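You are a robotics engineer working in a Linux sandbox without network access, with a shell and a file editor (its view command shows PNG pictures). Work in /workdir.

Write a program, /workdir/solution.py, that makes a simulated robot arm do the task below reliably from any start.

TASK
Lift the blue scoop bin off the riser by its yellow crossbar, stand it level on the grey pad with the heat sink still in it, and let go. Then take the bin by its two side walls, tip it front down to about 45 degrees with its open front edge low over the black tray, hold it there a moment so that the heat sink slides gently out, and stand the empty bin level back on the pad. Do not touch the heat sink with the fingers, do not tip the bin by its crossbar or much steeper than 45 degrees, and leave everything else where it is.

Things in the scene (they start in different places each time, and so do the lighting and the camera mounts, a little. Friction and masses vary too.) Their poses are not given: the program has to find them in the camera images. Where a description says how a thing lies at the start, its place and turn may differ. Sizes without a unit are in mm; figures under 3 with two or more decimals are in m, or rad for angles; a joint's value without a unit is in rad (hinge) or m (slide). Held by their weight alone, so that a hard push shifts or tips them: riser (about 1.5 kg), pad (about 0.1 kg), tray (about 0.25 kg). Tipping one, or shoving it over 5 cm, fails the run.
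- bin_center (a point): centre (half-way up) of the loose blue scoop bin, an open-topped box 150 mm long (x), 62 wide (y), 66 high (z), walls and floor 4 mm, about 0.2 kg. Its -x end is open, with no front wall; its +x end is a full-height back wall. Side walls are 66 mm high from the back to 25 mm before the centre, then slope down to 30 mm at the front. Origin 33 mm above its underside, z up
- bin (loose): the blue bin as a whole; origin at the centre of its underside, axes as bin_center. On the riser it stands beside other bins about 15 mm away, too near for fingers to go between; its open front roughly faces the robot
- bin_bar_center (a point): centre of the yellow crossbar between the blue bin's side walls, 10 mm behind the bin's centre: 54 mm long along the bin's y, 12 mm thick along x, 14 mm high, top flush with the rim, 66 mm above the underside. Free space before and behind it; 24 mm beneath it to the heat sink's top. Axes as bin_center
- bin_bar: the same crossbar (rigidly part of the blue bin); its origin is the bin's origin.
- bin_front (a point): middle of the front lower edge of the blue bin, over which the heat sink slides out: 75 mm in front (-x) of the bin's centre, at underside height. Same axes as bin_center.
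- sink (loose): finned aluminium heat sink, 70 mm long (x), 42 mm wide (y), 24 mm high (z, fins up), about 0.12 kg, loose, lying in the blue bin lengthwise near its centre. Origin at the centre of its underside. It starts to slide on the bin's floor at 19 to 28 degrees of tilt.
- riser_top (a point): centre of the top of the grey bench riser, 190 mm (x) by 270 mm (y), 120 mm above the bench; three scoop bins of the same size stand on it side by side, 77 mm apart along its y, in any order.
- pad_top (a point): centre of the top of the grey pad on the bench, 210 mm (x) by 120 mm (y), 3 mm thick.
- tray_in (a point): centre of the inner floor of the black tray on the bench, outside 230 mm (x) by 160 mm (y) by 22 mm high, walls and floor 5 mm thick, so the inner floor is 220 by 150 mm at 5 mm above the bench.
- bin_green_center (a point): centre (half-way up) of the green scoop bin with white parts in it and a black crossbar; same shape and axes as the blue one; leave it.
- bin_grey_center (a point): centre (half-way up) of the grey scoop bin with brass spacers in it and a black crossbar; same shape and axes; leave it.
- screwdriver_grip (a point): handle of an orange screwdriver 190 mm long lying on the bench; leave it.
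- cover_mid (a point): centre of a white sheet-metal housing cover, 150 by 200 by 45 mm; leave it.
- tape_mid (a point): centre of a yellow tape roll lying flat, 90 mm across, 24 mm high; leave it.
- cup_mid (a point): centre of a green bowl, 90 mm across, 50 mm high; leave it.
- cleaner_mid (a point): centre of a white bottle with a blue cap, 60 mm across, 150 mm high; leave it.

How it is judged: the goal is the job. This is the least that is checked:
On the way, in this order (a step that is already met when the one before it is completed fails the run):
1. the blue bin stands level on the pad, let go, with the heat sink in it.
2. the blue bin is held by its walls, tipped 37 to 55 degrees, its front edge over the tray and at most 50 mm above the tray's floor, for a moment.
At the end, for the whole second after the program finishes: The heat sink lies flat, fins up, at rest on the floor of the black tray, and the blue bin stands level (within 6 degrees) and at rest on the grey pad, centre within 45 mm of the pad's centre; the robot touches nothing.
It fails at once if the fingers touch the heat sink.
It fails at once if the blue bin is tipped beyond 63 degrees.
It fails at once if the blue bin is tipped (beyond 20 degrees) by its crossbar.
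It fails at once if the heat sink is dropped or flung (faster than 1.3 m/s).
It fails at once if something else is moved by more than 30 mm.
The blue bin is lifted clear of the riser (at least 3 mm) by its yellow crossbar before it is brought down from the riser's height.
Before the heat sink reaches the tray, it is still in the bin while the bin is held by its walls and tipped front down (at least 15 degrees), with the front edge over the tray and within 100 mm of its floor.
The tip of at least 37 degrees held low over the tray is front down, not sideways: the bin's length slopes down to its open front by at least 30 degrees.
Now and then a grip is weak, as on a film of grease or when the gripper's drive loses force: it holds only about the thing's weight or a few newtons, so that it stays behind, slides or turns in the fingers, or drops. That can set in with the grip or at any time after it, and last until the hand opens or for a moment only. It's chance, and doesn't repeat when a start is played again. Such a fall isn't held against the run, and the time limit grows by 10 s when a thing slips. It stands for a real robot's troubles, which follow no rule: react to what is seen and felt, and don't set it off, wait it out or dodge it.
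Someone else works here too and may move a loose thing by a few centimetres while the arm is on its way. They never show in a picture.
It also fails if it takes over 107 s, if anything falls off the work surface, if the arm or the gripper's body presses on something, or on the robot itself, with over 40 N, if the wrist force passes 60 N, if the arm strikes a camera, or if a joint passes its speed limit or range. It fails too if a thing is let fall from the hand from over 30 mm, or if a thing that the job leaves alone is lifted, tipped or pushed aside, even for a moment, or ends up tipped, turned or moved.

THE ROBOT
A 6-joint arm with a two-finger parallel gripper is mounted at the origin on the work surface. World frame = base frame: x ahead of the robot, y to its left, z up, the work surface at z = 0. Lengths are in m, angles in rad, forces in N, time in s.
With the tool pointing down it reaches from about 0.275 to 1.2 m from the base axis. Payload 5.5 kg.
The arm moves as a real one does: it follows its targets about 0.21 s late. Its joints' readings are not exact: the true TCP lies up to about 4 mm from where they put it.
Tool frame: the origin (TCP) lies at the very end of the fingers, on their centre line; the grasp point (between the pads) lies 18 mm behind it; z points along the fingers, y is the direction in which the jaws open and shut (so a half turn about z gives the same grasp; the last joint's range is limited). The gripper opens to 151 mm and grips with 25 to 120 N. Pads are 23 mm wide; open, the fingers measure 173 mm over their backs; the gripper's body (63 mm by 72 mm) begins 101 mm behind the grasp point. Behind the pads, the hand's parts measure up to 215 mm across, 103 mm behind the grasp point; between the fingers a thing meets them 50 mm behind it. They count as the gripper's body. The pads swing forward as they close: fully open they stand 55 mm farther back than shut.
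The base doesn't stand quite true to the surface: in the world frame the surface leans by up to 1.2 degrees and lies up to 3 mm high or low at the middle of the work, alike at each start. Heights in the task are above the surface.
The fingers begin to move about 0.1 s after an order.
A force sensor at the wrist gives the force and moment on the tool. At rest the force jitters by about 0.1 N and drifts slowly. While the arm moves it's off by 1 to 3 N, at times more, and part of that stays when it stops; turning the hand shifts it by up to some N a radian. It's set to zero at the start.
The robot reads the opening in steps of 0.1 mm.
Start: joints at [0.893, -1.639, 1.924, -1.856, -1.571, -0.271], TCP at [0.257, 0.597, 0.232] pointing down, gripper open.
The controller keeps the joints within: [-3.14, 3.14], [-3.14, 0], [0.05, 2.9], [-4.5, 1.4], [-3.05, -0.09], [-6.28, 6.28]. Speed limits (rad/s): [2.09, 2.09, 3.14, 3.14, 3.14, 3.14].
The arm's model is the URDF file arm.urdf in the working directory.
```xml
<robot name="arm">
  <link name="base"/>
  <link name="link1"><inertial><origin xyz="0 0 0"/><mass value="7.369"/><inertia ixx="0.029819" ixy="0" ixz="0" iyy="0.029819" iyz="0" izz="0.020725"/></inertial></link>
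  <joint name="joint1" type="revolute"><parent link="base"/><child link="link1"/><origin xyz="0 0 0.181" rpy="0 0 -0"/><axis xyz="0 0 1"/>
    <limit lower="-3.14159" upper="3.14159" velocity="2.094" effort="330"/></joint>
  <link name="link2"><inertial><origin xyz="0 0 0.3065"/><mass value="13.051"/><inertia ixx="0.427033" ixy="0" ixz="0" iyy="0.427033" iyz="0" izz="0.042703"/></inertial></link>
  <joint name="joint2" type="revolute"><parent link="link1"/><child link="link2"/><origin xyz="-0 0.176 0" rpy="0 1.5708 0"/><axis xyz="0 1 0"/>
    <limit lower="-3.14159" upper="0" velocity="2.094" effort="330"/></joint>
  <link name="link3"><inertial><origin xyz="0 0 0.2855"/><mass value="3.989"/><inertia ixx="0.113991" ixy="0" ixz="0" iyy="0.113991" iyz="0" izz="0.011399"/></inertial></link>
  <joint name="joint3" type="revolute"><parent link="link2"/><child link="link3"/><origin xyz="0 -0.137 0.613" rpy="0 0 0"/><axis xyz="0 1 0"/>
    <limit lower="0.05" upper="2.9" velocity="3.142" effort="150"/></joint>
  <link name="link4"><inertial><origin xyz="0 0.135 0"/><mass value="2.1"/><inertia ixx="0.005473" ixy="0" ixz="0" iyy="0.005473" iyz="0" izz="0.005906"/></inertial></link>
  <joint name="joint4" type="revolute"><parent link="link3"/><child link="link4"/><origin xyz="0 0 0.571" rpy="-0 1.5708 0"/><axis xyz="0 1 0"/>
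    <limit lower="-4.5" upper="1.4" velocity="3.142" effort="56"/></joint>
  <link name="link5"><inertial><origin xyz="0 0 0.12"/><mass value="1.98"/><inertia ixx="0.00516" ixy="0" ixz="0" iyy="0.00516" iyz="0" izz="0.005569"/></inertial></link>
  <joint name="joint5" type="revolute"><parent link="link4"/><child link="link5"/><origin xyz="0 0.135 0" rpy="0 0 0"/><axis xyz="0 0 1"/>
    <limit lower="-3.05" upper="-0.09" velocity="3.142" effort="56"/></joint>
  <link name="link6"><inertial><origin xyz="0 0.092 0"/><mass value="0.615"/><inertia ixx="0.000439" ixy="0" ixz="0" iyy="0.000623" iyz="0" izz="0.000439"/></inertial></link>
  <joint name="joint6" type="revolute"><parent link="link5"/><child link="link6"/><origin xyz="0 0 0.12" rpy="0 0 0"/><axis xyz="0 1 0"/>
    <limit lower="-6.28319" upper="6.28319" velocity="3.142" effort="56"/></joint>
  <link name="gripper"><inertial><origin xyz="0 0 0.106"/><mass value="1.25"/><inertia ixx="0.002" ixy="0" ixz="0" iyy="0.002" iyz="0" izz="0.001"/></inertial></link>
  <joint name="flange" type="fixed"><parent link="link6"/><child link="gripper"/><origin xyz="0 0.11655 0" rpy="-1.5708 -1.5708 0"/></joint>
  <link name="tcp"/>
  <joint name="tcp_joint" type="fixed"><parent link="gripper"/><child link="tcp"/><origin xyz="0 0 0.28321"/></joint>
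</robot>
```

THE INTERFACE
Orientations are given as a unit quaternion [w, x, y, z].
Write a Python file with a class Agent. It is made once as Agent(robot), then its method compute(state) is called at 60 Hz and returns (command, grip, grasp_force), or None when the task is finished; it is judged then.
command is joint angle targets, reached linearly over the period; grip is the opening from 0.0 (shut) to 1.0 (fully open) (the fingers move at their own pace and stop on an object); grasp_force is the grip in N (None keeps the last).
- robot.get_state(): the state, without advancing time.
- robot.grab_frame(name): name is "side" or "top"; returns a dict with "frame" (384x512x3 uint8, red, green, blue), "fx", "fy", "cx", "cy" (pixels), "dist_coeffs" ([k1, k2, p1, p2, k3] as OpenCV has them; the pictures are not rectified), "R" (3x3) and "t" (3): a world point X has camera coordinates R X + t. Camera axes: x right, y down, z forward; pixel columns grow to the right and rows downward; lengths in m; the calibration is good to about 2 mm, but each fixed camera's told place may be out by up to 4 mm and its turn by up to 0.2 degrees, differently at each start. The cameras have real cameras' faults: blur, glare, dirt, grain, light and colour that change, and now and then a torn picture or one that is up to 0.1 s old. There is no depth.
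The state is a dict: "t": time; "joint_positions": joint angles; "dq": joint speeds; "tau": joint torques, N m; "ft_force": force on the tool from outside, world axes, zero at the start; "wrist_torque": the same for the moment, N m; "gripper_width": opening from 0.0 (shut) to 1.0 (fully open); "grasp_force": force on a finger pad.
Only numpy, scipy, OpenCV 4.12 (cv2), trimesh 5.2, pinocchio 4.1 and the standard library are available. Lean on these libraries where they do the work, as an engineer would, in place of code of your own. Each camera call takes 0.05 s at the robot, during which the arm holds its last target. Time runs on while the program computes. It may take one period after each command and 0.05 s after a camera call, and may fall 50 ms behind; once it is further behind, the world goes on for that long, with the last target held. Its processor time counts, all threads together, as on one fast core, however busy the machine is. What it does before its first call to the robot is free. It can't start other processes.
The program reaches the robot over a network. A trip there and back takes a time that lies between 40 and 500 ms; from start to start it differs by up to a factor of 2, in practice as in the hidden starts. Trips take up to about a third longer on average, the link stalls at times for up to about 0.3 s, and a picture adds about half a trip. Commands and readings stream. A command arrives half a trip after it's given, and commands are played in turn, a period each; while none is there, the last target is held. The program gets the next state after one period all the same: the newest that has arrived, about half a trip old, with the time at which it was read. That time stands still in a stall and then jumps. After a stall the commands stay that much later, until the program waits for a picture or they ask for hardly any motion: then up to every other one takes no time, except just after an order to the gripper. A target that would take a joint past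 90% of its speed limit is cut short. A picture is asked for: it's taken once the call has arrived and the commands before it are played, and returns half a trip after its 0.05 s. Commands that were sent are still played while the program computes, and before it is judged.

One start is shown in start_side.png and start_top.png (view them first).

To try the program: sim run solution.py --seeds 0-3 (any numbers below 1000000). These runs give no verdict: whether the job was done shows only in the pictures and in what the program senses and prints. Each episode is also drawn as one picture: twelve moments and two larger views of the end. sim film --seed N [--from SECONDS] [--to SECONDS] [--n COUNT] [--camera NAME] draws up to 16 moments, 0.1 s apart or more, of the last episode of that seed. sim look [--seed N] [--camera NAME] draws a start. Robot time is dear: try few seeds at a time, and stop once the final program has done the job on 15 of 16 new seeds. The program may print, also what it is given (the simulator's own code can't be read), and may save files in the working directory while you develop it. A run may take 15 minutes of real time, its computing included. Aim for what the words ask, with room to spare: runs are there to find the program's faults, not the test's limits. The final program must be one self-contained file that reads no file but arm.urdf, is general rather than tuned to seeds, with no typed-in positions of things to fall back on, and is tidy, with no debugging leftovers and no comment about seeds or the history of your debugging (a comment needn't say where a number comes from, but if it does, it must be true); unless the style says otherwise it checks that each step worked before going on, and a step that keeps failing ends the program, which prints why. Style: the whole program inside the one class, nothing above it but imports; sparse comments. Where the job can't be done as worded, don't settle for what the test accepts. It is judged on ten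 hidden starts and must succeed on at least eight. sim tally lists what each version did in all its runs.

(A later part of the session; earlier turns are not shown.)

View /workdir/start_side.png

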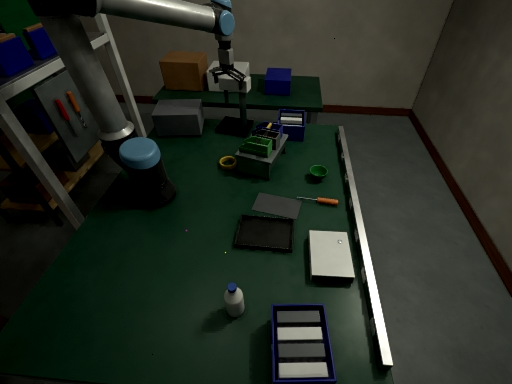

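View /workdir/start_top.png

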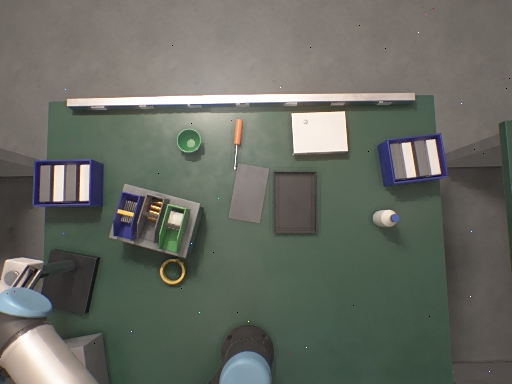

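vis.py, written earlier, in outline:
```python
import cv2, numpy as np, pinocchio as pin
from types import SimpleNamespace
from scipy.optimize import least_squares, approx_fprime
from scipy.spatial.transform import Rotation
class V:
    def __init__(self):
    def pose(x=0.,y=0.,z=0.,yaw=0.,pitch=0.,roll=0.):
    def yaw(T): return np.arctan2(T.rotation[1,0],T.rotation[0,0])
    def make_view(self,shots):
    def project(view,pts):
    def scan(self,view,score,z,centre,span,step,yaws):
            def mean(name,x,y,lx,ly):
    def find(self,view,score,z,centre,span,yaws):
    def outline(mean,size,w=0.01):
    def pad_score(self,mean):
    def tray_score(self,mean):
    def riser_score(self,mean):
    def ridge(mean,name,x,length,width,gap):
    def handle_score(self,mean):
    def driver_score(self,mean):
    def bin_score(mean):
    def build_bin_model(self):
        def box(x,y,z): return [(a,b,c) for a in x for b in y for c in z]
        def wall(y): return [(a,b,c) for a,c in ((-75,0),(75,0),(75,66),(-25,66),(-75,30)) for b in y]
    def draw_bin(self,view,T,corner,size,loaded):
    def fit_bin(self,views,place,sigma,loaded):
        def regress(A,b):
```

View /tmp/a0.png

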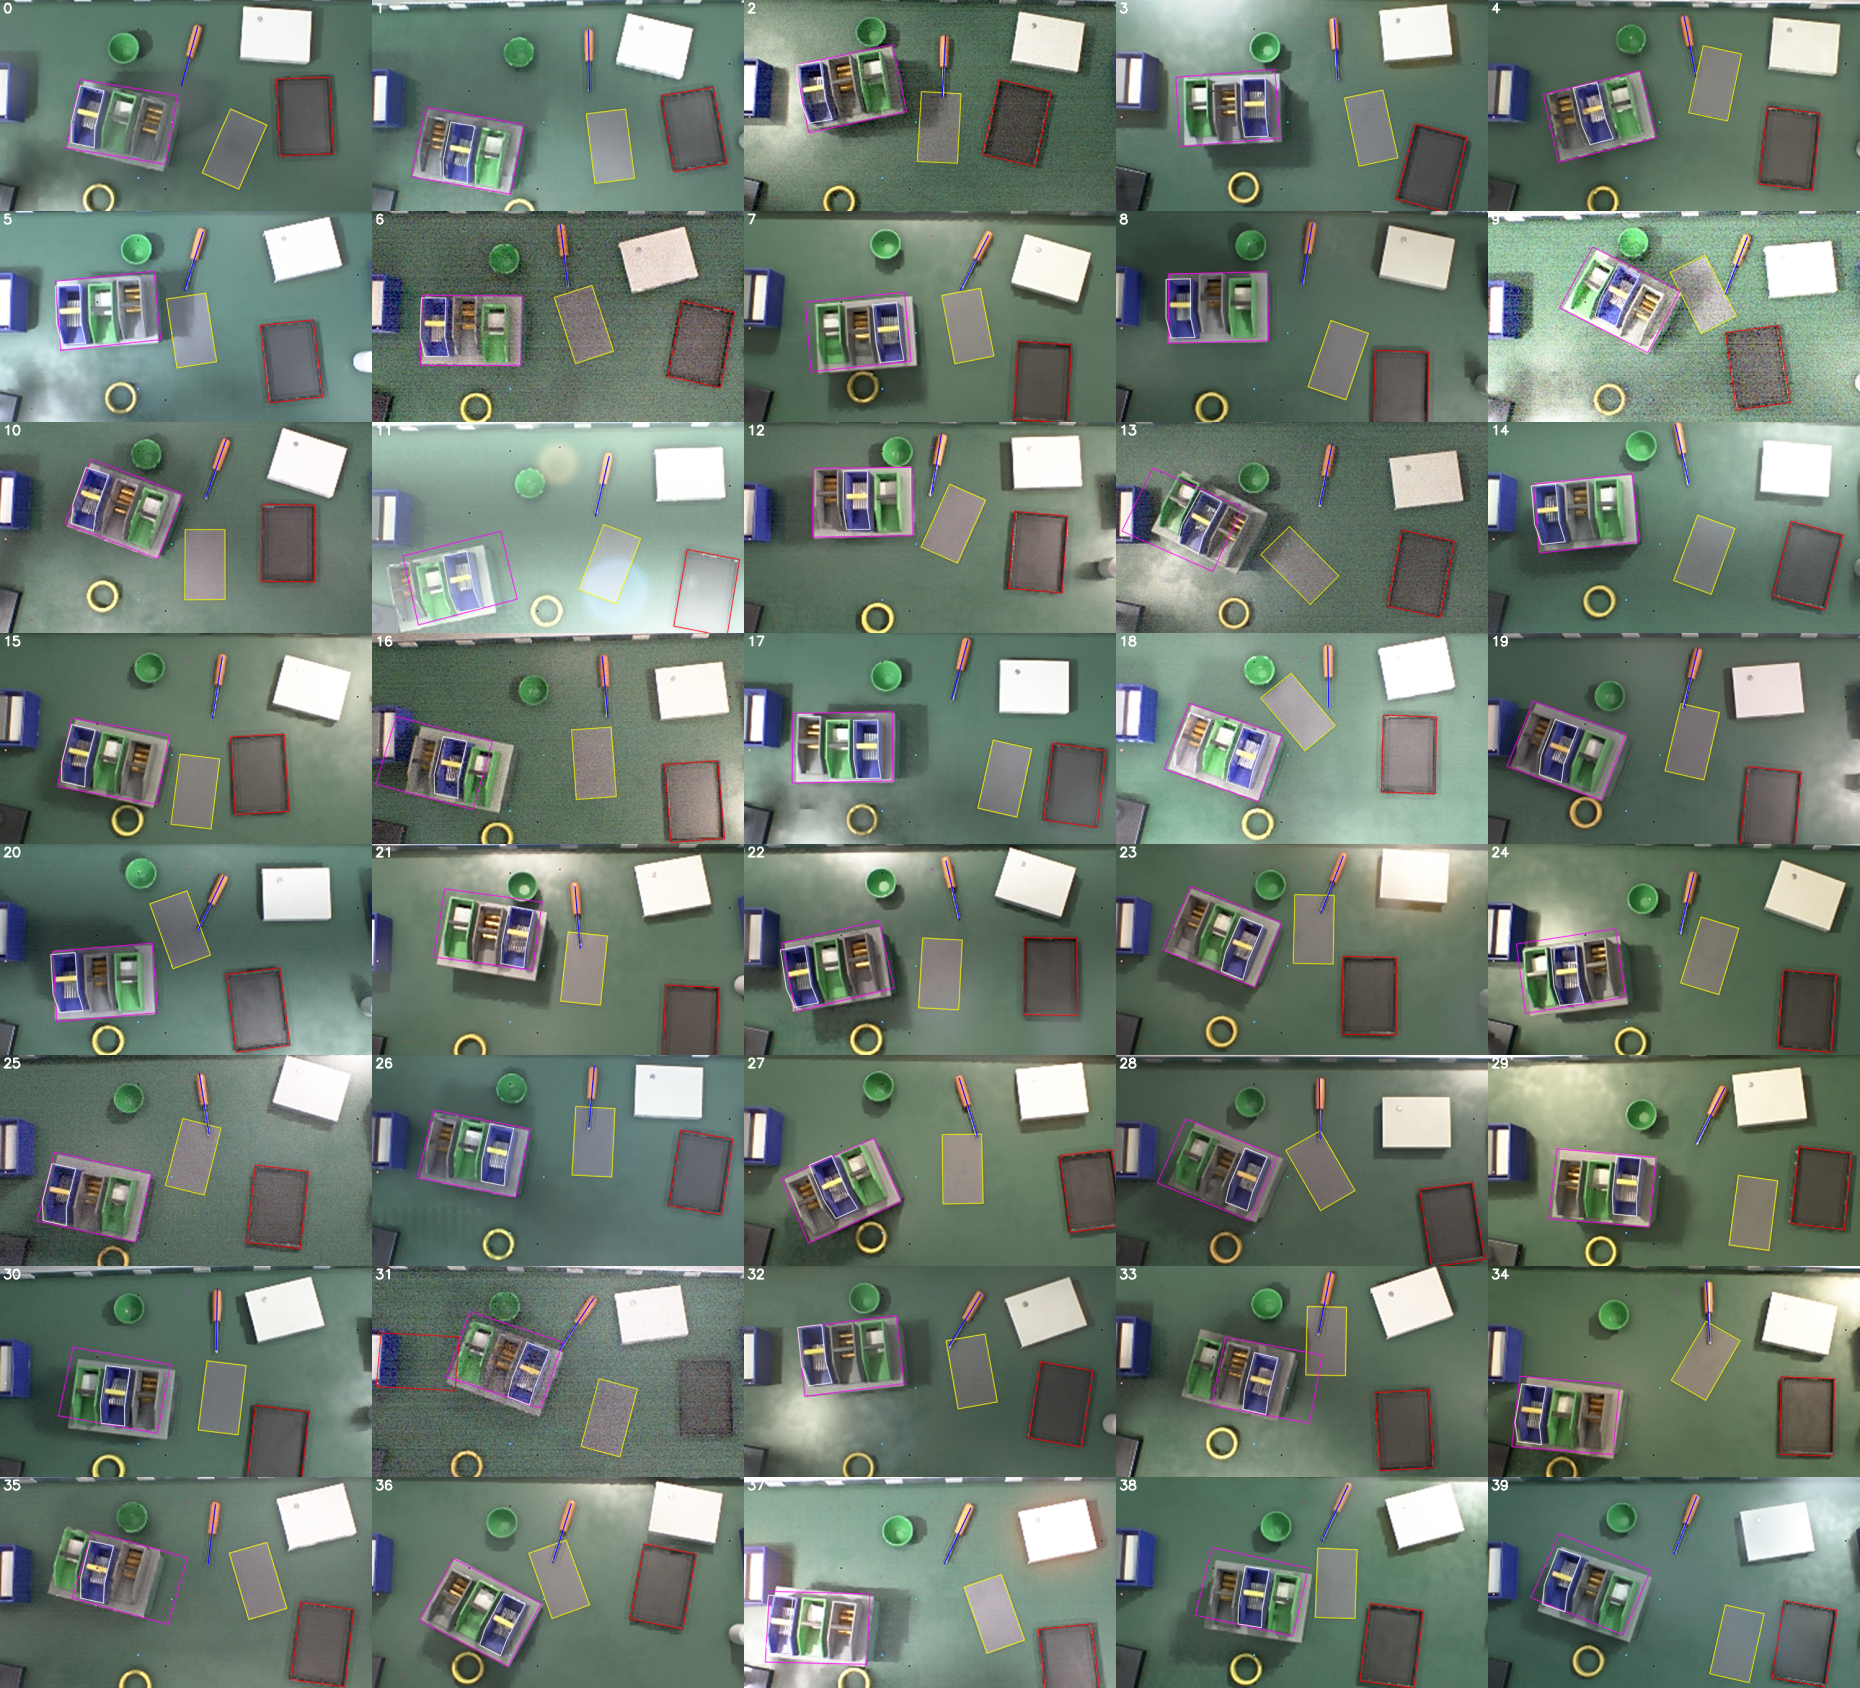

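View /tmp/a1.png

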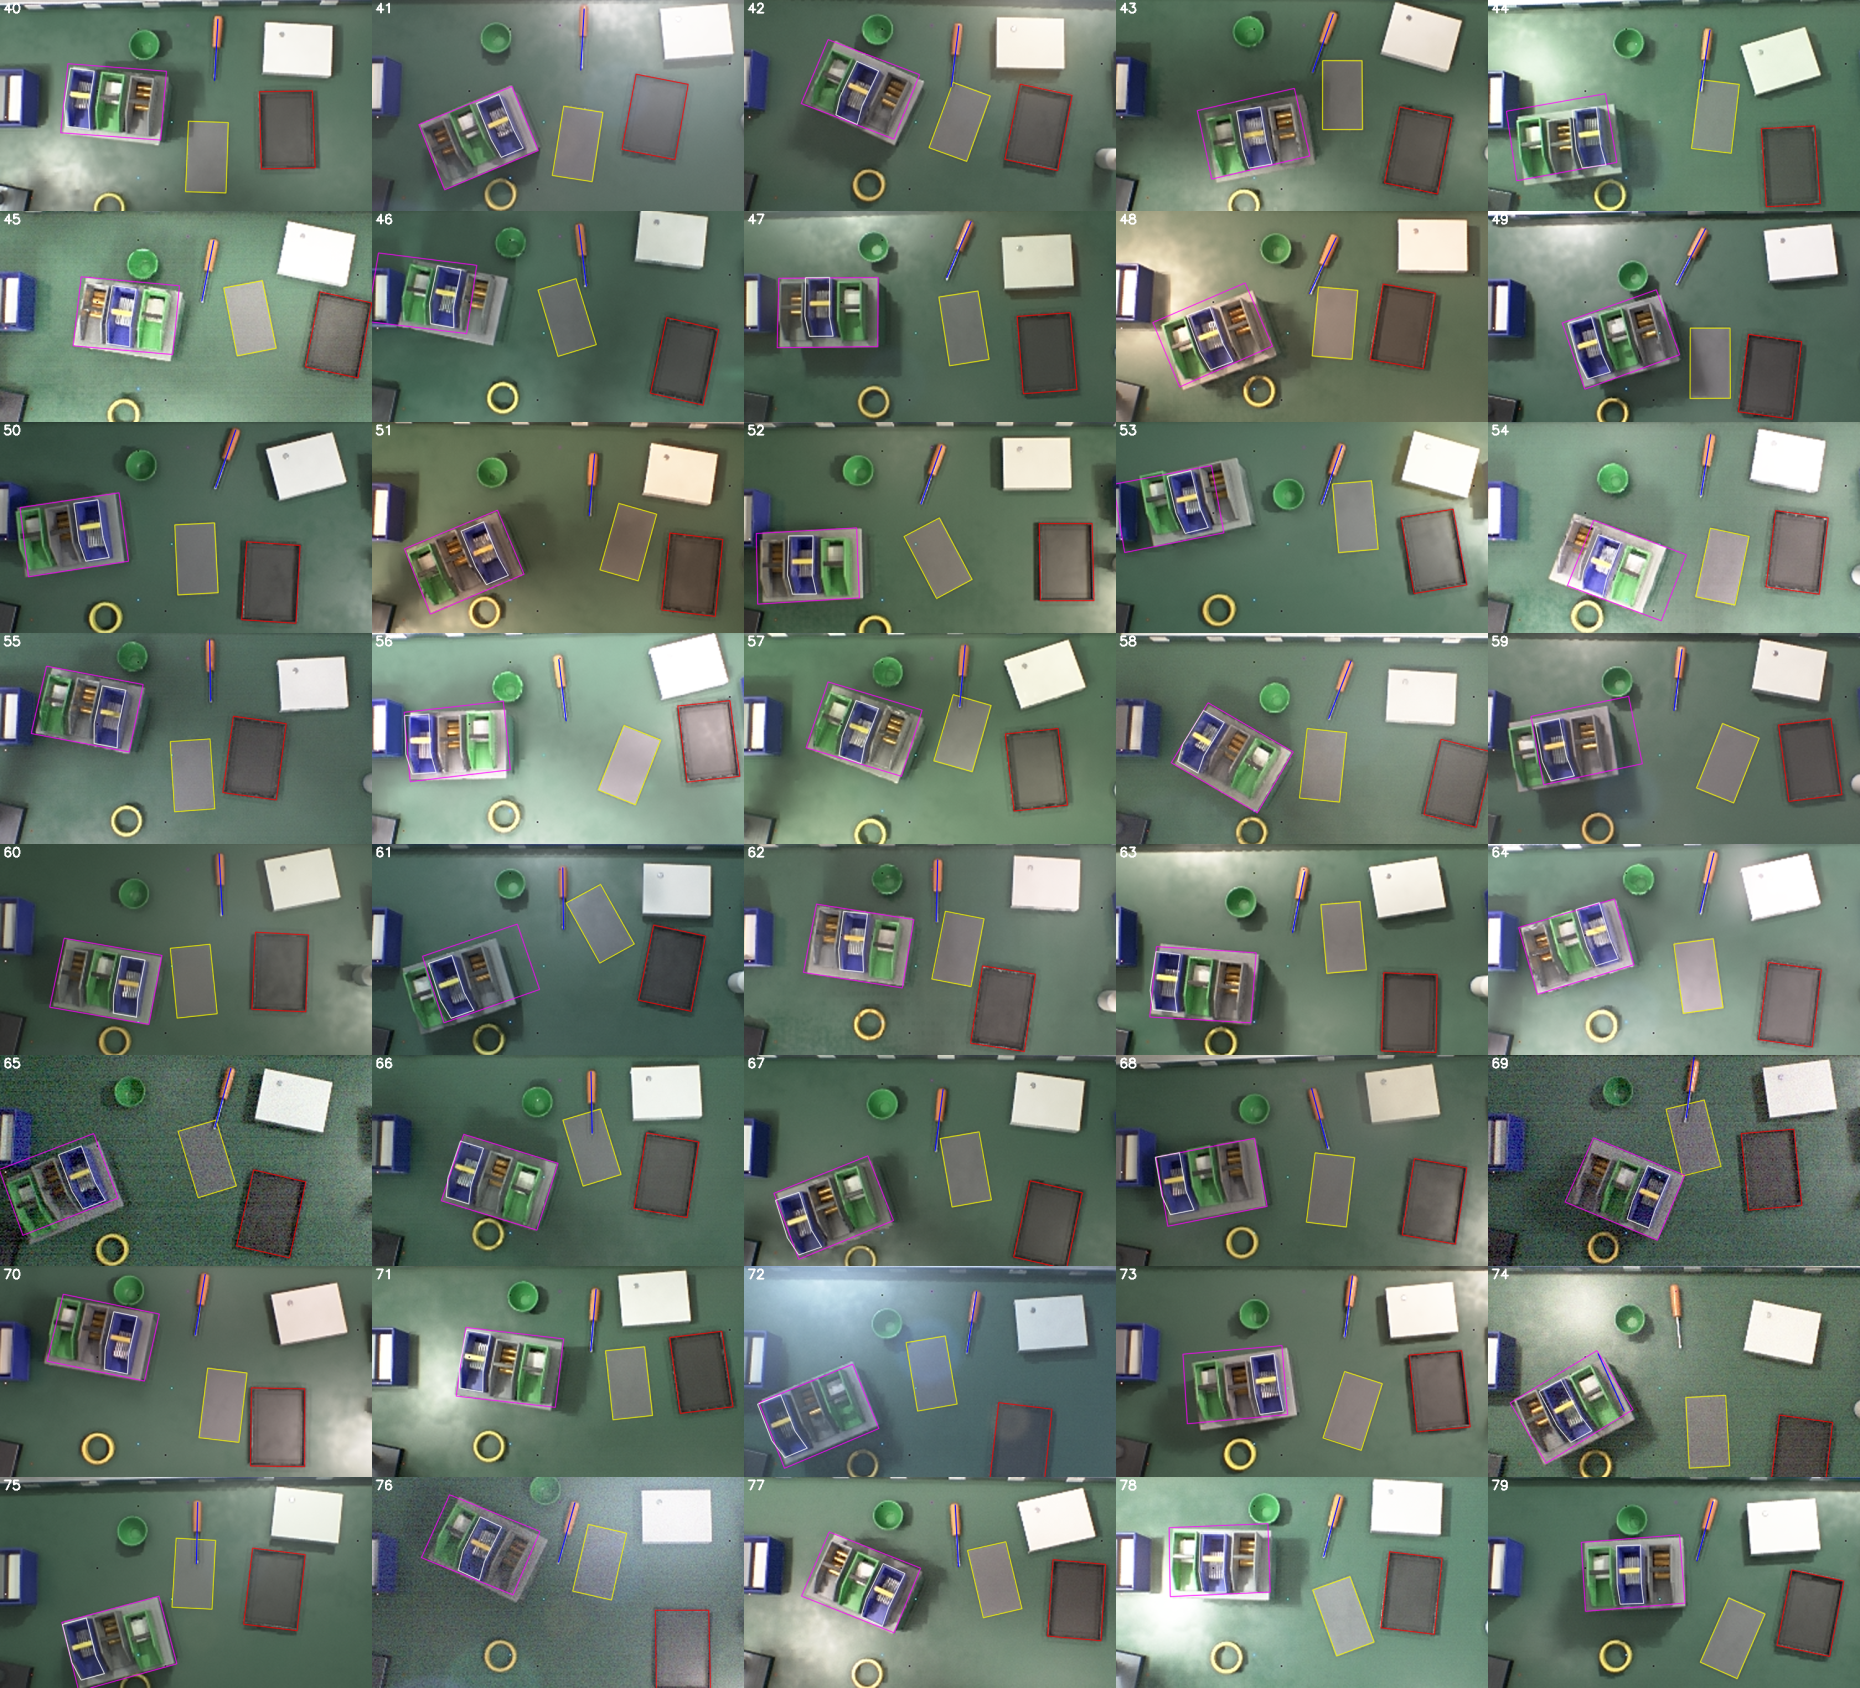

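```bash
cd /workdir; cat > probe.py <<'E'
import numpy as np, pinocchio as pin, pickle, time
class Agent:
    def __init__(s, robot):
        s.r=robot; s.m=pin.buildModelFromUrdf('arm.urdf'); s.d=s.m.createData(); s.f=s.m.getFrameId('tcp')
        s.g=s.run(); s.grip=0.; s.log=[]; s.tag=''; s.shots=[]
    def fk(s,q):
        pin.framesForwardKinematics(s.m,s.d,q); return s.d.oMf[s.f].copy()
    def ik(s,T):
        for _ in range(3):
            e=pin.log6(s.fk(s.q).actInv(T)).vector
            s.q=s.q+np.linalg.solve(pin.computeFrameJacobian(s.m,s.d,s.q,s.f),e)
    def move(s,p,dur):
        A=s.fk(s.q); R=np.array([[0,1,0],[1,0,0],[0,0,-1.]]); w=pin.log3(A.rotation.T@R); n=int(dur*60)
        for i in range(1,n+1):
            u=i/n;u=u**3*(10-15*u+6*u*u)
            s.ik(pin.SE3(A.rotation@pin.exp3(w*u),A.translation+u*(np.array(p)-A.translation))); yield
    def wait(s,t):
        for _ in range(int(t*60)): yield
    def run(s):
        s.q=np.array(s.st['joint_positions'])
        yield from s.move((0.30,0.3,0.33),1.3)
        yield from s.move((0.33,0.0,0.2),1.3)
        for x,y in ((0.33,0.0),(0.3,-0.55),(0.86,0.0),(0.83,0.45)):
            s.tag='move'
            A=s.fk(s.q).translation
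            h=0.26 if (y>0.3 or x>0.8) else 0.2
            yield from s.move((A[0],A[1],h),0.8 if A[2]<0.1 else 0.1)
            yield from s.move((x,y,h),0.1+2.6*np.hypot(x-A[0],y-A[1])**.5)
            yield from s.move((x,y,0.016),1.1); yield from s.wait(0.5)
            s.tag='guard'; f0=s.st['ft_force'][2]; T=s.fk(s.q)
            while s.st['ft_force'][2]-f0<2.5 and T.translation[2]>-0.02:
                T.translation[2]-=0.007/60; s.ik(T); yield
            c=s.fk(s.st['joint_positions']).translation
            print('contact',c.round(4),'cmd',T.translation[2].round(4))
            s.tag='back'; yield from s.move(c+[0,0,0.003],0.15); yield from s.wait(0.3)
            for n in('top','side'):
                f=s.r.grab_frame(n); f['q']=s.q.copy(); s.shots.append(f)
        yield from s.move((x,y,0.1),0.6)
    def compute(s, st):
        s.st=st
        try: next(s.g)
        except StopIteration:
            pickle.dump((s.log,s.shots),open('/workdir/data/probe_%d.pkl'%time.time_ns(),'wb')); return None
        s.log.append((st['t'],s.tag,s.fk(s.q).translation.copy(),s.fk(st['joint_positions']).translation.copy(),st['ft_force'],st['wrist_torque'],st['gripper_width'],st['grasp_force']))
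        return s.q,s.grip,40
E
python - <<'E'
import pickle,glob,cv2,numpy as np
from vis import V
a=V();c=pickle.load(open(sorted(glob.glob('data/cap*'))[0],'rb'));f=c[0]
ims=[]
for s in (4,8,10,12,38,66):
    f['frame']=cv2.imread(f'looks/top_{s}.png');v=a.make_view([f]);im=f['frame'].copy()
    for p in ((0.33,0.0),(0.3,-0.55),(0.86,0.0),(0.83,0.45)): cv2.circle(im,tuple(a.project(v,np.array([*p,0])).astype(int).tolist()),8,(0,0,255))
    ims.append(im)
cv2.imwrite('/tmp/a.png',np.vstack([np.hstack(ims[:3]),np.hstack(ims[3:])]))
E
```

View /tmp/a.png

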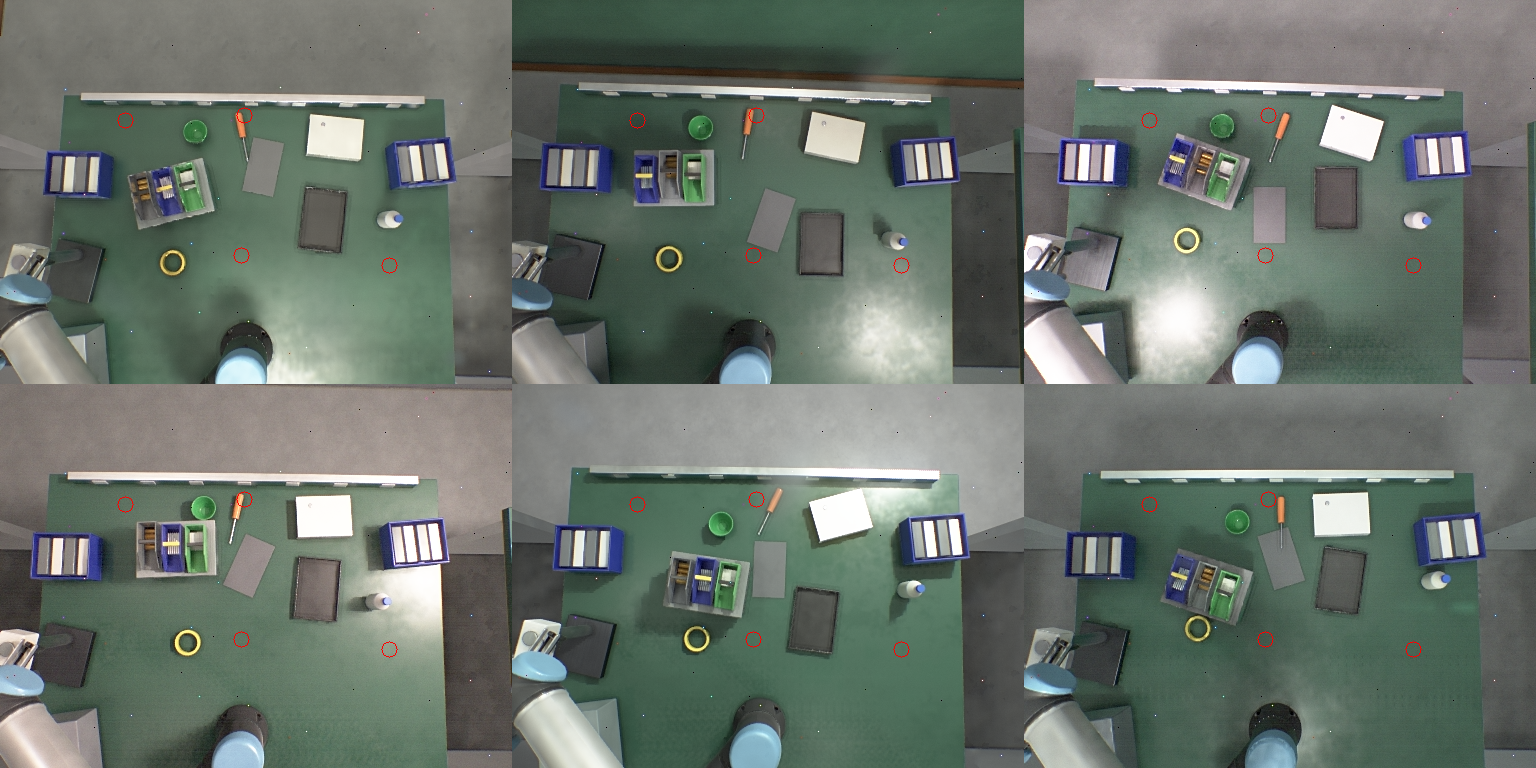

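```bash
cd /workdir; sed -i 's/((0.33,0.0),(0.3,-0.55),(0.86,0.0),(0.83,0.45))/((0.33,0.04),(0.28,-0.47),(0.67,-0.18),(0.8,0.42))/; s/h=0.26 if (y>0.3 or x>0.8) else 0.2/h=0.25 if y>0.3 else 0.2/' probe.py; sim run probe.py --seeds 8; sim run probe.py --seeds 38; python - <<'E'
import pickle,glob,numpy as np
np.set_printoptions(precision=4,suppress=True,linewidth=200)
L,S=pickle.load(open(sorted(glob.glob('data/probe*'))[0],'rb'))
for i,l in enumerate(L[:640]):
    if i%12==0 or (l[1]=='back' and i%2==0): print(i,'%.2f'%l[0],l[1],l[2],(l[3]-l[2])*1e3,l[4].round(2),l[5].round(3),round(l[6]*151,1),round(l[7],1))
E
```

```text
seed 8: stopped at 0.25 s: the arm or the gripper's body pressed on something with over 40 N (gripper body on press_c2) (0.25 s)
  peaks (forces smoothed over 0.04 s; joint_speed as a share of its limit): {'wrist_N': 42.94, 'joint_speed': 0.03}
1 run
seed 38: stopped at 0.25 s: the arm or the gripper's body pressed on something with over 40 N (gripper body on press_c2) (0.25 s)
  peaks (forces smoothed over 0.04 s; joint_speed as a share of its limit): {'wrist_N': 43.23, 'joint_speed': 0.03}
1 run
Traceback (most recent call last):
  File "<stdin>", line 3, in <module>
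IndexError: list index out of range
```

```bash
cd /workdir; ls pics; sim film --seed 8 --n 2; python - <<'E'
import pickle,glob,cv2,numpy as np
from vis import V
a=V();rows=[]
for p in sorted(glob.glob('data/cap*'))[:3]:
    c=pickle.load(open(p,'rb'));row=[]
    for v,(x0,y0) in ((a.make_view(c[:4]),(0,225)),(a.make_view(c[4:]),(175,35))):
        im=(255*(v.img[y0:y0+110,x0:x0+110,::-1]/255).clip(0,1)**.6).astype(np.uint8)
        im=cv2.resize(im,None,fx=6,fy=6,interpolation=cv2.INTER_CUBIC)
        for z in (0,.232,.287,.35):
            u=(a.project(v,np.array([.257,.597,z]))-(x0,y0)+.5)*6; cv2.circle(im,tuple(u.astype(int).tolist()),3,(0,0,255),-1)
        row.append(im)
    rows.append(np.vstack(row))
cv2.imwrite('/tmp/a.png',np.hstack(rows))
E
```

View /tmp/a.png

```text
picture: /workdir/pics/part_0_8.png
```

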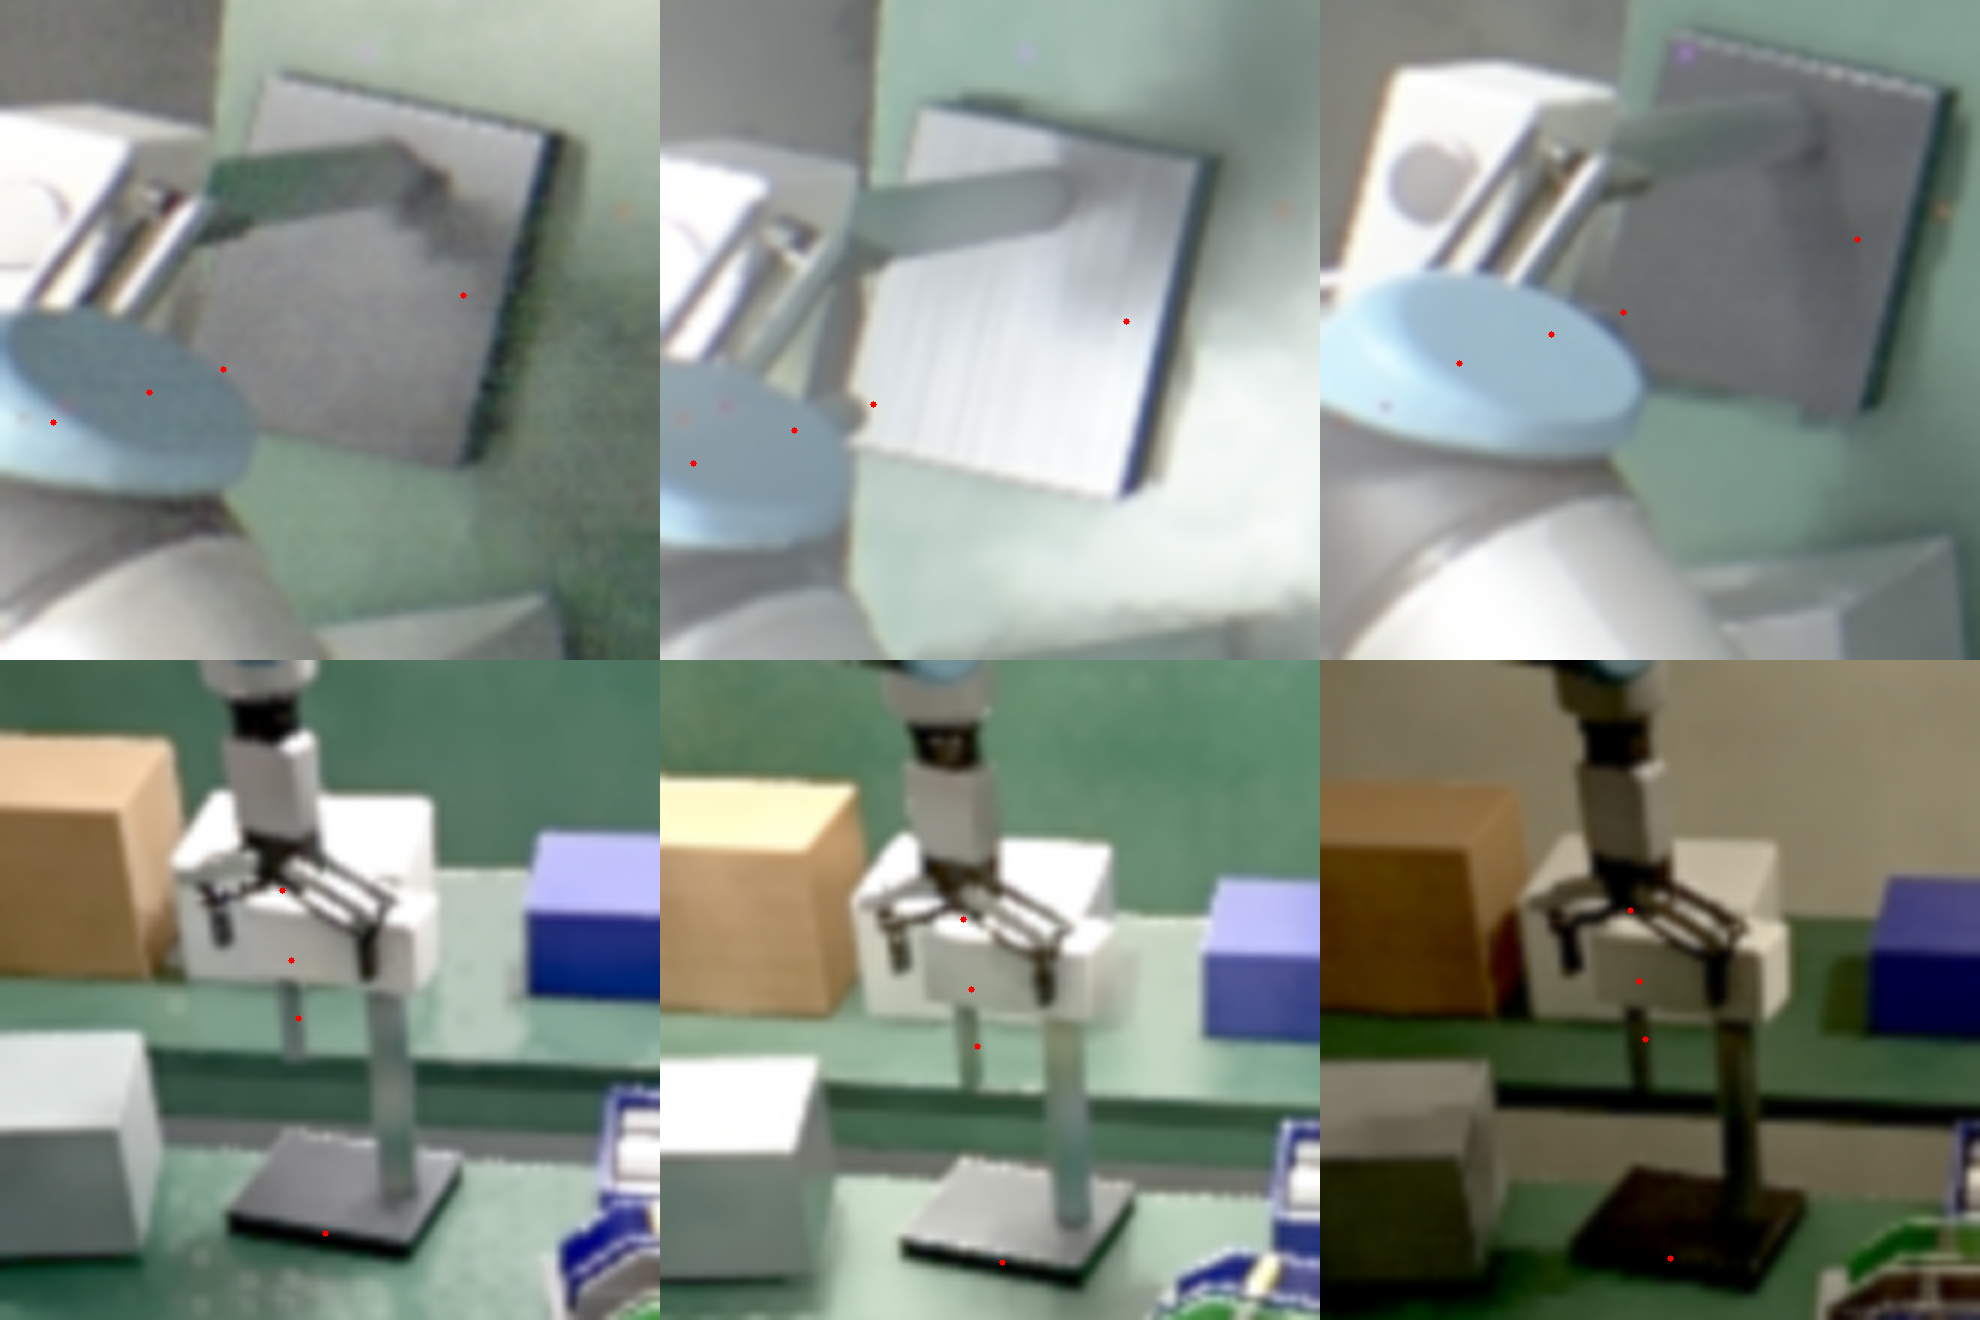

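```bash
cd /workdir; python - <<'E'
s=open('probe.py').read()
s=s.replace("s.grip=0.;","s.grip=1.;").replace("def move(s,p,dur):","def move(s,p,dur,turn=1):").replace("w=pin.log3(A.rotation.T@R);","w=turn*pin.log3(A.rotation.T@R);")
s=s.replace("        yield from s.move((0.30,0.3,0.33),1.3)\n","        yield from s.move((0.21,0.49,0.33),1.0,0)\n        yield from s.move((0.30,0.3,0.33),1.0)\n        s.grip=0.\n")
open('probe.py','w').write(s)
E
sim run probe.py --seeds 8;  python - <<'E'
import pickle,glob,numpy as np
np.set_printoptions(precision=4,suppress=True,linewidth=200)
L,S=pickle.load(open(sorted(glob.glob('data/probe*'))[0],'rb'))
for i,l in enumerate(L[:640]):
    if i%12==0 or (l[1]=='back' and i%2==0): print(i,'%.2f'%l[0],l[1],l[2],(l[3]-l[2])*1e3,l[4].round(2),l[5].round(3),round(l[6]*151,1),round(l[7],1))
E
```

```text
seed 8: stopped at 7.74 s: the force at the wrist passed 60 N (7.74 s)
  peaks (forces smoothed over 0.04 s; joint_speed as a share of its limit): {'wrist_N': 61.51, 'joint_speed': 0.63}
  printed:
    contact [0.33   0.04   0.0044] cmd 0.002
seed 8 drawn, picture: /workdir/pics/film_7_8.png
1 run
Traceback (most recent call last):
  File "<stdin>", line 3, in <module>
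IndexError: list index out of range
```

```bash
cd /workdir; python - <<'E'
s=open('probe.py').read()
s=s.replace("T.translation[2]-=0.007/60; s.ik(T); yield","T.translation[2]=max(T.translation[2]-0.004/60,s.fk(s.st['joint_positions']).translation[2]-0.0011); s.ik(T); yield")
s=s.replace("(x,y,0.016)","(x,y,0.008 if (x,y)==(0.33,0.04) else 0.014)")
s=s.replace("            for n in('top','side'):","            pickle.dump((s.log,s.shots),open(s.name,'wb'))\n            for n in('top','side'):").replace("open('/workdir/data/probe_%d.pkl'%time.time_ns(),'wb')","open(s.name,'wb')").replace("s.shots=[]","s.shots=[]; s.name='/workdir/data/probe_%d.pkl'%time.time_ns()")
open('probe.py','w').write(s)
E
sim run probe.py --seeds 8;  python - <<'E'
import pickle,glob,numpy as np
np.set_printoptions(precision=4,suppress=True,linewidth=200)
L,S=pickle.load(open(sorted(glob.glob('data/probe*'))[0],'rb'))
for i,l in enumerate(L[:700]):
    if i%12==0 or (l[1]=='back' and i%2==0): print(i,'%.2f'%l[0],l[1],l[2],((l[3]-l[2])*1e3).round(2),l[4].round(2),l[5].round(3),round(l[6]*151,1),round(l[7],1))
E
```

```text
seed 8: ran (39.38 s)
  peaks (forces smoothed over 0.04 s; joint_speed as a share of its limit): {'wrist_N': 29.45, 'joint_speed': 0.63}; upsets: ['pad was moved 16 mm at 8.6 s']
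  printed:
    contact [0.33   0.04   0.0044] cmd 0.0034
    contact [ 0.28   -0.47    0.0064] cmd 0.0054
    contact [ 6.7e-01 -1.8e-01 -4.0e-04] cmd -0.0015
    contact [ 0.8     0.42   -0.0027] cmd -0.0037
seed 8 drawn, picture: /workdir/pics/film_8_8.png
1 run
0 0.00  [0.2572 0.597  0.232 ] [ 0.  0. -0.] [0. 0. 0.] [-0.005  0.002  0.001] 151.0 0.0
12 0.14  [0.2538 0.5893 0.239 ] [ 3.38  7.62 -7.04] [ 0.02 -0.09  0.03] [-0.     0.002 -0.004] 151.0 0.0
24 0.33  [0.2408 0.5599 0.266 ] [ 15.69  35.49 -32.73] [ 0.45  0.27 -0.24] [ 0.112 -0.049 -0.005] 151.0 0.0
36 0.54  [0.2236 0.5209 0.3017] [ 26.29  59.4  -54.71] [ 0.61  1.86 -1.94] [ 0.144 -0.065  0.002] 151.0 0.0
48 0.74  [0.2122 0.4949 0.3255] [ 24.13  53.94 -49.  ] [ 0.04  0.37 -0.87] [ 0.025  0.    -0.01 ] 151.0 0.0
60 0.93  [0.21 0.49 0.33] [ 11.99  26.26 -23.13] [ 0.21  1.17 -1.95] [-0.128  0.05   0.   ] 151.0 0.0
72 1.13  [0.2164 0.4764 0.33  ] [-3.44 19.94 -5.05] [-0.23  0.77  0.85] [-0.129  0.06   0.007] 151.0 0.0
84 1.34  [0.2412 0.4241 0.33  ] [-29.22  63.73  -0.71] [1.35 1.73 0.35] [ 0.168  0.11  -0.012] 151.0 0.0
96 1.54  [0.274  0.3549 0.33  ] [-49.49 105.76  -0.07] [-0.74  3.42  0.08] [ 0.268  0.134 -0.011] 151.0 0.0
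108 1.73  [0.2959 0.3087 0.33  ] [-44.75  98.23   0.46] [ 0.33  0.42 -1.16] [ 0.043  0.007 -0.005] 151.0 0.0
120 1.94  [0.3  0.3  0.33] [-18.89  44.01   0.52] [ 2.67 -0.08  1.62] [-0.236 -0.127  0.003] 151.0 0.0
132 2.14  [0.3011 0.2894 0.3254] [-5.11 20.76  4.78] [ 1.19 -1.04 -0.67] [-0.218 -0.1    0.005] 151.0 0.0
144 2.20  [0.3057 0.2426 0.3051] [-8.08 63.37 24.97] [ 0.74 -0.76  0.16] [-0.131 -0.046  0.004] 149.0 0.0
156 2.54  [0.3136 0.1644 0.2712] [-12.76 127.01  54.94] [ 0.5  -0.2  -0.12] [-0.061 -0.01  -0.001] 96.7 0.0
168 2.74  [0.3219 0.081  0.2351] [-19.28 195.77  85.02] [-2.72  2.02 -1.19] [0.326 0.022 0.   ] 62.0 0.0
180 2.94  [0.3278 0.0218 0.2094] [-18.81 203.22  88.92] [ 2.1   0.5  -1.21] [0.211 0.019 0.006] 29.9 0.0
192 3.14  [0.3299 0.0007 0.2003] [-11.86 147.25  64.83] [-1.01  1.72  0.06] [-0.018 -0.015 -0.003] 0.4 0.0
204 3.34 move [0.33 0.   0.2 ] [-4.39 72.38 31.75] [ 2.9  -1.73 -1.08] [-0.229 -0.036 -0.004] 0.0 0.0
216 3.54 move [0.33   0.0095 0.2   ] [-0.86 12.8   9.7 ] [-0.17 -0.77 -2.54] [-0.285 -0.031 -0.002] -0.0 0.0
228 3.74 move [0.33   0.0321 0.2   ] [ -0.16 -28.01   1.7 ] [ 0.98 -1.    0.15] [-0.125  0.     0.009] 0.0 0.0
240 3.94 move [0.33 0.04 0.2 ] [  0.   -34.75   0.25] [ 1.29 -0.89 -0.55] [-0.156  0.001  0.011] 0.0 0.0
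252 4.14 move [0.33   0.04   0.1914] [  0.17 -18.19   8.67] [-0.03  0.09 -0.09] [ 0.034 -0.003  0.006] -0.0 0.0
264 4.34 move [0.33   0.04   0.1507] [ 0.09 -4.22 49.24] [ 0.45  1.11 -0.55] [ 0.094 -0.003  0.001] -0.0 0.0
276 4.54 move [0.33   0.04   0.0877] [  0.27  -0.78 106.07] [0.3  0.86 1.18] [ 0.02   0.002 -0.007] 0.0 0.0
288 4.74 move [0.33   0.04   0.0328] [  0.81  -0.46 130.32] [ 1.27  0.96 -0.44] [-0.001  0.002  0.004] 0.0 0.0
300 4.94 move [0.33   0.04   0.0093] [ 1.51 -0.7  98.61] [-0.9   2.76  1.37] [-0.007 -0.005 -0.003] 0.0 0.0
312 5.14 move [0.33  0.04  0.008] [ 1.29 -0.59 43.41] [-0.15 -0.5  -1.29] [-0.007 -0.006  0.003] -0.0 0.0
324 5.33 move [0.33  0.04  0.008] [ 0.24 -0.12 11.26] [-1.14  0.19 -1.87] [-0.012  0.008  0.005] -0.0 0.0
336 5.53 move [0.33  0.04  0.008] [-0.08  0.03  1.79] [ 0.11 -0.09 -0.87] [-0.007  0.002 -0.002] -0.0 0.0
348 5.74 guard [0.33   0.04   0.0077] [-0.02  0.01  0.55] [ 0.19  0.14 -0.32] [-0.004 -0.003  0.006] -0.0 0.0
360 5.93 guard [0.33  0.04  0.007] [0.01 0.   1.1 ] [0.37 0.03 0.01] [ 0.011 -0.003  0.008] -0.0 0.0
372 6.14 guard [0.33   0.04   0.0064] [-0.    0.01  1.1 ] [ 0.38 -0.29 -0.1 ] [-0.001 -0.001  0.009] -0.0 0.0
384 6.34 guard [0.33   0.04   0.0058] [-0.    0.    1.07] [ 0.62  0.32 -0.  ] [-0.001  0.002  0.003] -0.0 0.0
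396 6.53 guard [0.33   0.04   0.0052] [-0.   0.   1.1] [ 0.3  -0.3  -0.16] [ 0.003 -0.001  0.006] -0.0 0.0
408 6.73 guard [0.33   0.04   0.0046] [0.  0.  1.1] [ 0.46 -0.13 -0.1 ] [ 0.002 -0.008  0.005] -0.0 0.0
420 6.94 guard [0.33   0.04   0.0039] [ 0.01 -0.    1.1 ] [ 0.59 -0.01 -0.03] [ 0.008 -0.006  0.009] -0.0 0.0
432 7.14 back [0.33   0.04   0.0037] [ 0.04 -0.01  0.72] [-0.97  1.22  4.97] [ 0.405  0.639 -0.007] 0.0 2.5
434 7.17 back [0.33  0.04  0.005] [ 0.1  -0.02 -0.61] [-2.63  1.97  8.49] [ 0.747  1.299 -0.008] 0.0 4.2
436 7.21 back [0.33   0.04   0.0066] [ 0.14 -0.05 -2.22] [-5.04  2.82 12.61] [ 1.108  2.228 -0.003] 0.0 6.3
438 7.24 back [0.33   0.04   0.0074] [ 0.15 -0.05 -3.06] [-6.93  3.61 16.45] [ 1.473  3.061 -0.015] 0.0 8.3
440 7.27 back [0.33   0.04   0.0074] [ 0.19 -0.05 -3.11] [-8.37  4.31 19.39] [ 1.756  3.708 -0.021] 0.0 9.8
442 7.31 back [0.33   0.04   0.0074] [ 0.23 -0.08 -3.13] [-11.07   5.75  24.94] [ 2.224  4.818 -0.02 ] 0.0 12.5
444 7.34 back [0.33   0.04   0.0074] [ 0.27 -0.09 -3.14] [-12.59   6.19  27.36] [ 2.487  5.434 -0.031] 0.0 13.8
446 7.38 back [0.33   0.04   0.0074] [ 0.24 -0.06 -3.11] [-10.64   5.29  21.74] [ 2.124  4.564 -0.021] 0.0 11.0
448 7.41 back [0.33   0.04   0.0074] [ 0.14 -0.02 -3.  ] [-3.82  1.84  5.88] [ 0.833  1.601 -0.012] 0.0 3.1
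450 7.44 back [0.33   0.04   0.0074] [ 0.05  0.   -2.78] [-0.04  0.07 -0.55] [0.014 0.006 0.009] 0.0 0.0
452 7.47 back [0.33   0.04   0.0074] [ 0.02 -0.   -2.34] [0.18 0.48 0.61] [0.004 0.006 0.004] 0.0 0.0
454 7.51 back [0.33   0.04   0.0074] [ 0.03 -0.   -1.87] [0.63 0.27 0.83] [-0.004  0.016  0.004] 0.0 0.0
456 7.54 back [0.33   0.04   0.0074] [ 0.03  0.   -1.46] [0.76 0.1  0.68] [-0.007  0.003  0.009] 0.0 0.0
468 8.22 move [0.33   0.04   0.0234] [  0.01   0.   -15.94] [0.3  0.18 0.24] [-0.012 -0.    -0.002] 0.0 0.0
480 8.43 move [0.33   0.04   0.0962] [ -0.27   0.11 -85.38] [ 0.2   0.82 -2.25] [-0.002  0.01   0.005] -0.0 0.0
492 8.62 move [0.33   0.04   0.1756] [   0.41   -0.2  -129.9 ] [-0.65  1.14  0.22] [0.01  0.013 0.011] 0.0 0.0
504 8.82 move [0.33 0.04 0.2 ] [  2.45  -1.12 -84.54] [ 1.68  2.12 -2.26] [-0.012 -0.039  0.001] 0.0 0.0
516 9.02 move [0.3297 0.0363 0.2   ] [  2.32   2.77 -23.09] [1.28 0.15 2.51] [ 0.007 -0.005  0.007] -0.0 0.0
528 9.22 move [0.3272 0.0118 0.2   ] [ 3.23 27.31 -3.5 ] [-0.07  0.66 -0.01] [0.083 0.006 0.002] 0.0 0.0
540 9.42 move [ 0.3219 -0.0426  0.2   ] [ 7.29 72.63 -0.57] [ 0.37  1.3  -1.29] [ 0.19  -0.015 -0.003] 0.0 0.0
552 9.62 move [ 0.314  -0.1234  0.2   ] [ 12.48 119.52  -0.08] [0.94 0.99 0.81] [ 0.228 -0.018 -0.002] 0.0 0.0
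564 9.82 move [ 0.3046 -0.2191  0.2   ] [ 17.43 157.78   0.04] [3.08 1.83 0.92] [ 0.222 -0.019  0.009] 0.0 0.0
576 10.03 move [ 0.2953 -0.3141  0.2   ] [ 20.5  172.89   0.36] [ 0.63  1.17 -0.45] [ 0.109 -0.028  0.007] -0.0 0.0
588 10.22 move [ 0.2875 -0.3931  0.2   ] [ 19.83 162.45   1.04] [ 0.54  0.4  -0.15] [-0.019 -0.018 -0.01 ] -0.0 0.0
600 10.42 move [ 0.2825 -0.4449  0.2   ] [ 14.96 123.31   1.48] [ 0.56  3.04 -0.91] [-0.143  0.014  0.007] -0.0 0.0
612 10.62 move [ 0.2803 -0.4672  0.2   ] [ 8.18 68.74  1.14] [ 0.52 -0.61  1.38] [-0.23   0.03   0.002] -0.0 0.0
624 10.82 move [ 0.28 -0.47  0.2 ] [ 2.92 24.96  0.51] [-0.49 -0.8   0.13] [-0.239  0.024  0.011] -0.0 0.0
636 11.03 move [ 0.28   -0.47    0.1874] [ 0.6   5.3  12.63] [ 0.16  0.07 -0.51] [-0.131  0.007 -0.004] -0.0 0.0
648 11.22 move [ 0.28   -0.47    0.1429] [ 0.14  0.64 54.22] [-0.02  0.45  0.95] [-0.018 -0.001 -0.004] -0.0 0.0
660 11.43 move [ 0.28  -0.47   0.081] [ 0.18 -0.57 93.41] [-0.11  1.    1.83] [-0.    -0.009  0.   ] -0.0 0.0
672 11.62 move [ 0.28   -0.47    0.0318] [ 0.3  -1.24 95.87] [1.27 1.45 0.58] [-0.017 -0.001 -0.007] -0.0 0.0
684 11.82 move [ 0.28   -0.47    0.0144] [ 0.26 -1.12 56.07] [ 0.18 -1.8   0.41] [-0.018  0.007  0.003] -0.0 0.0
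696 12.02 move [ 0.28  -0.47   0.014] [ 0.01 -0.2  16.44] [ 1.27 -0.01 -1.34] [-0.01  -0.007 -0.002] -0.0 0.0
```

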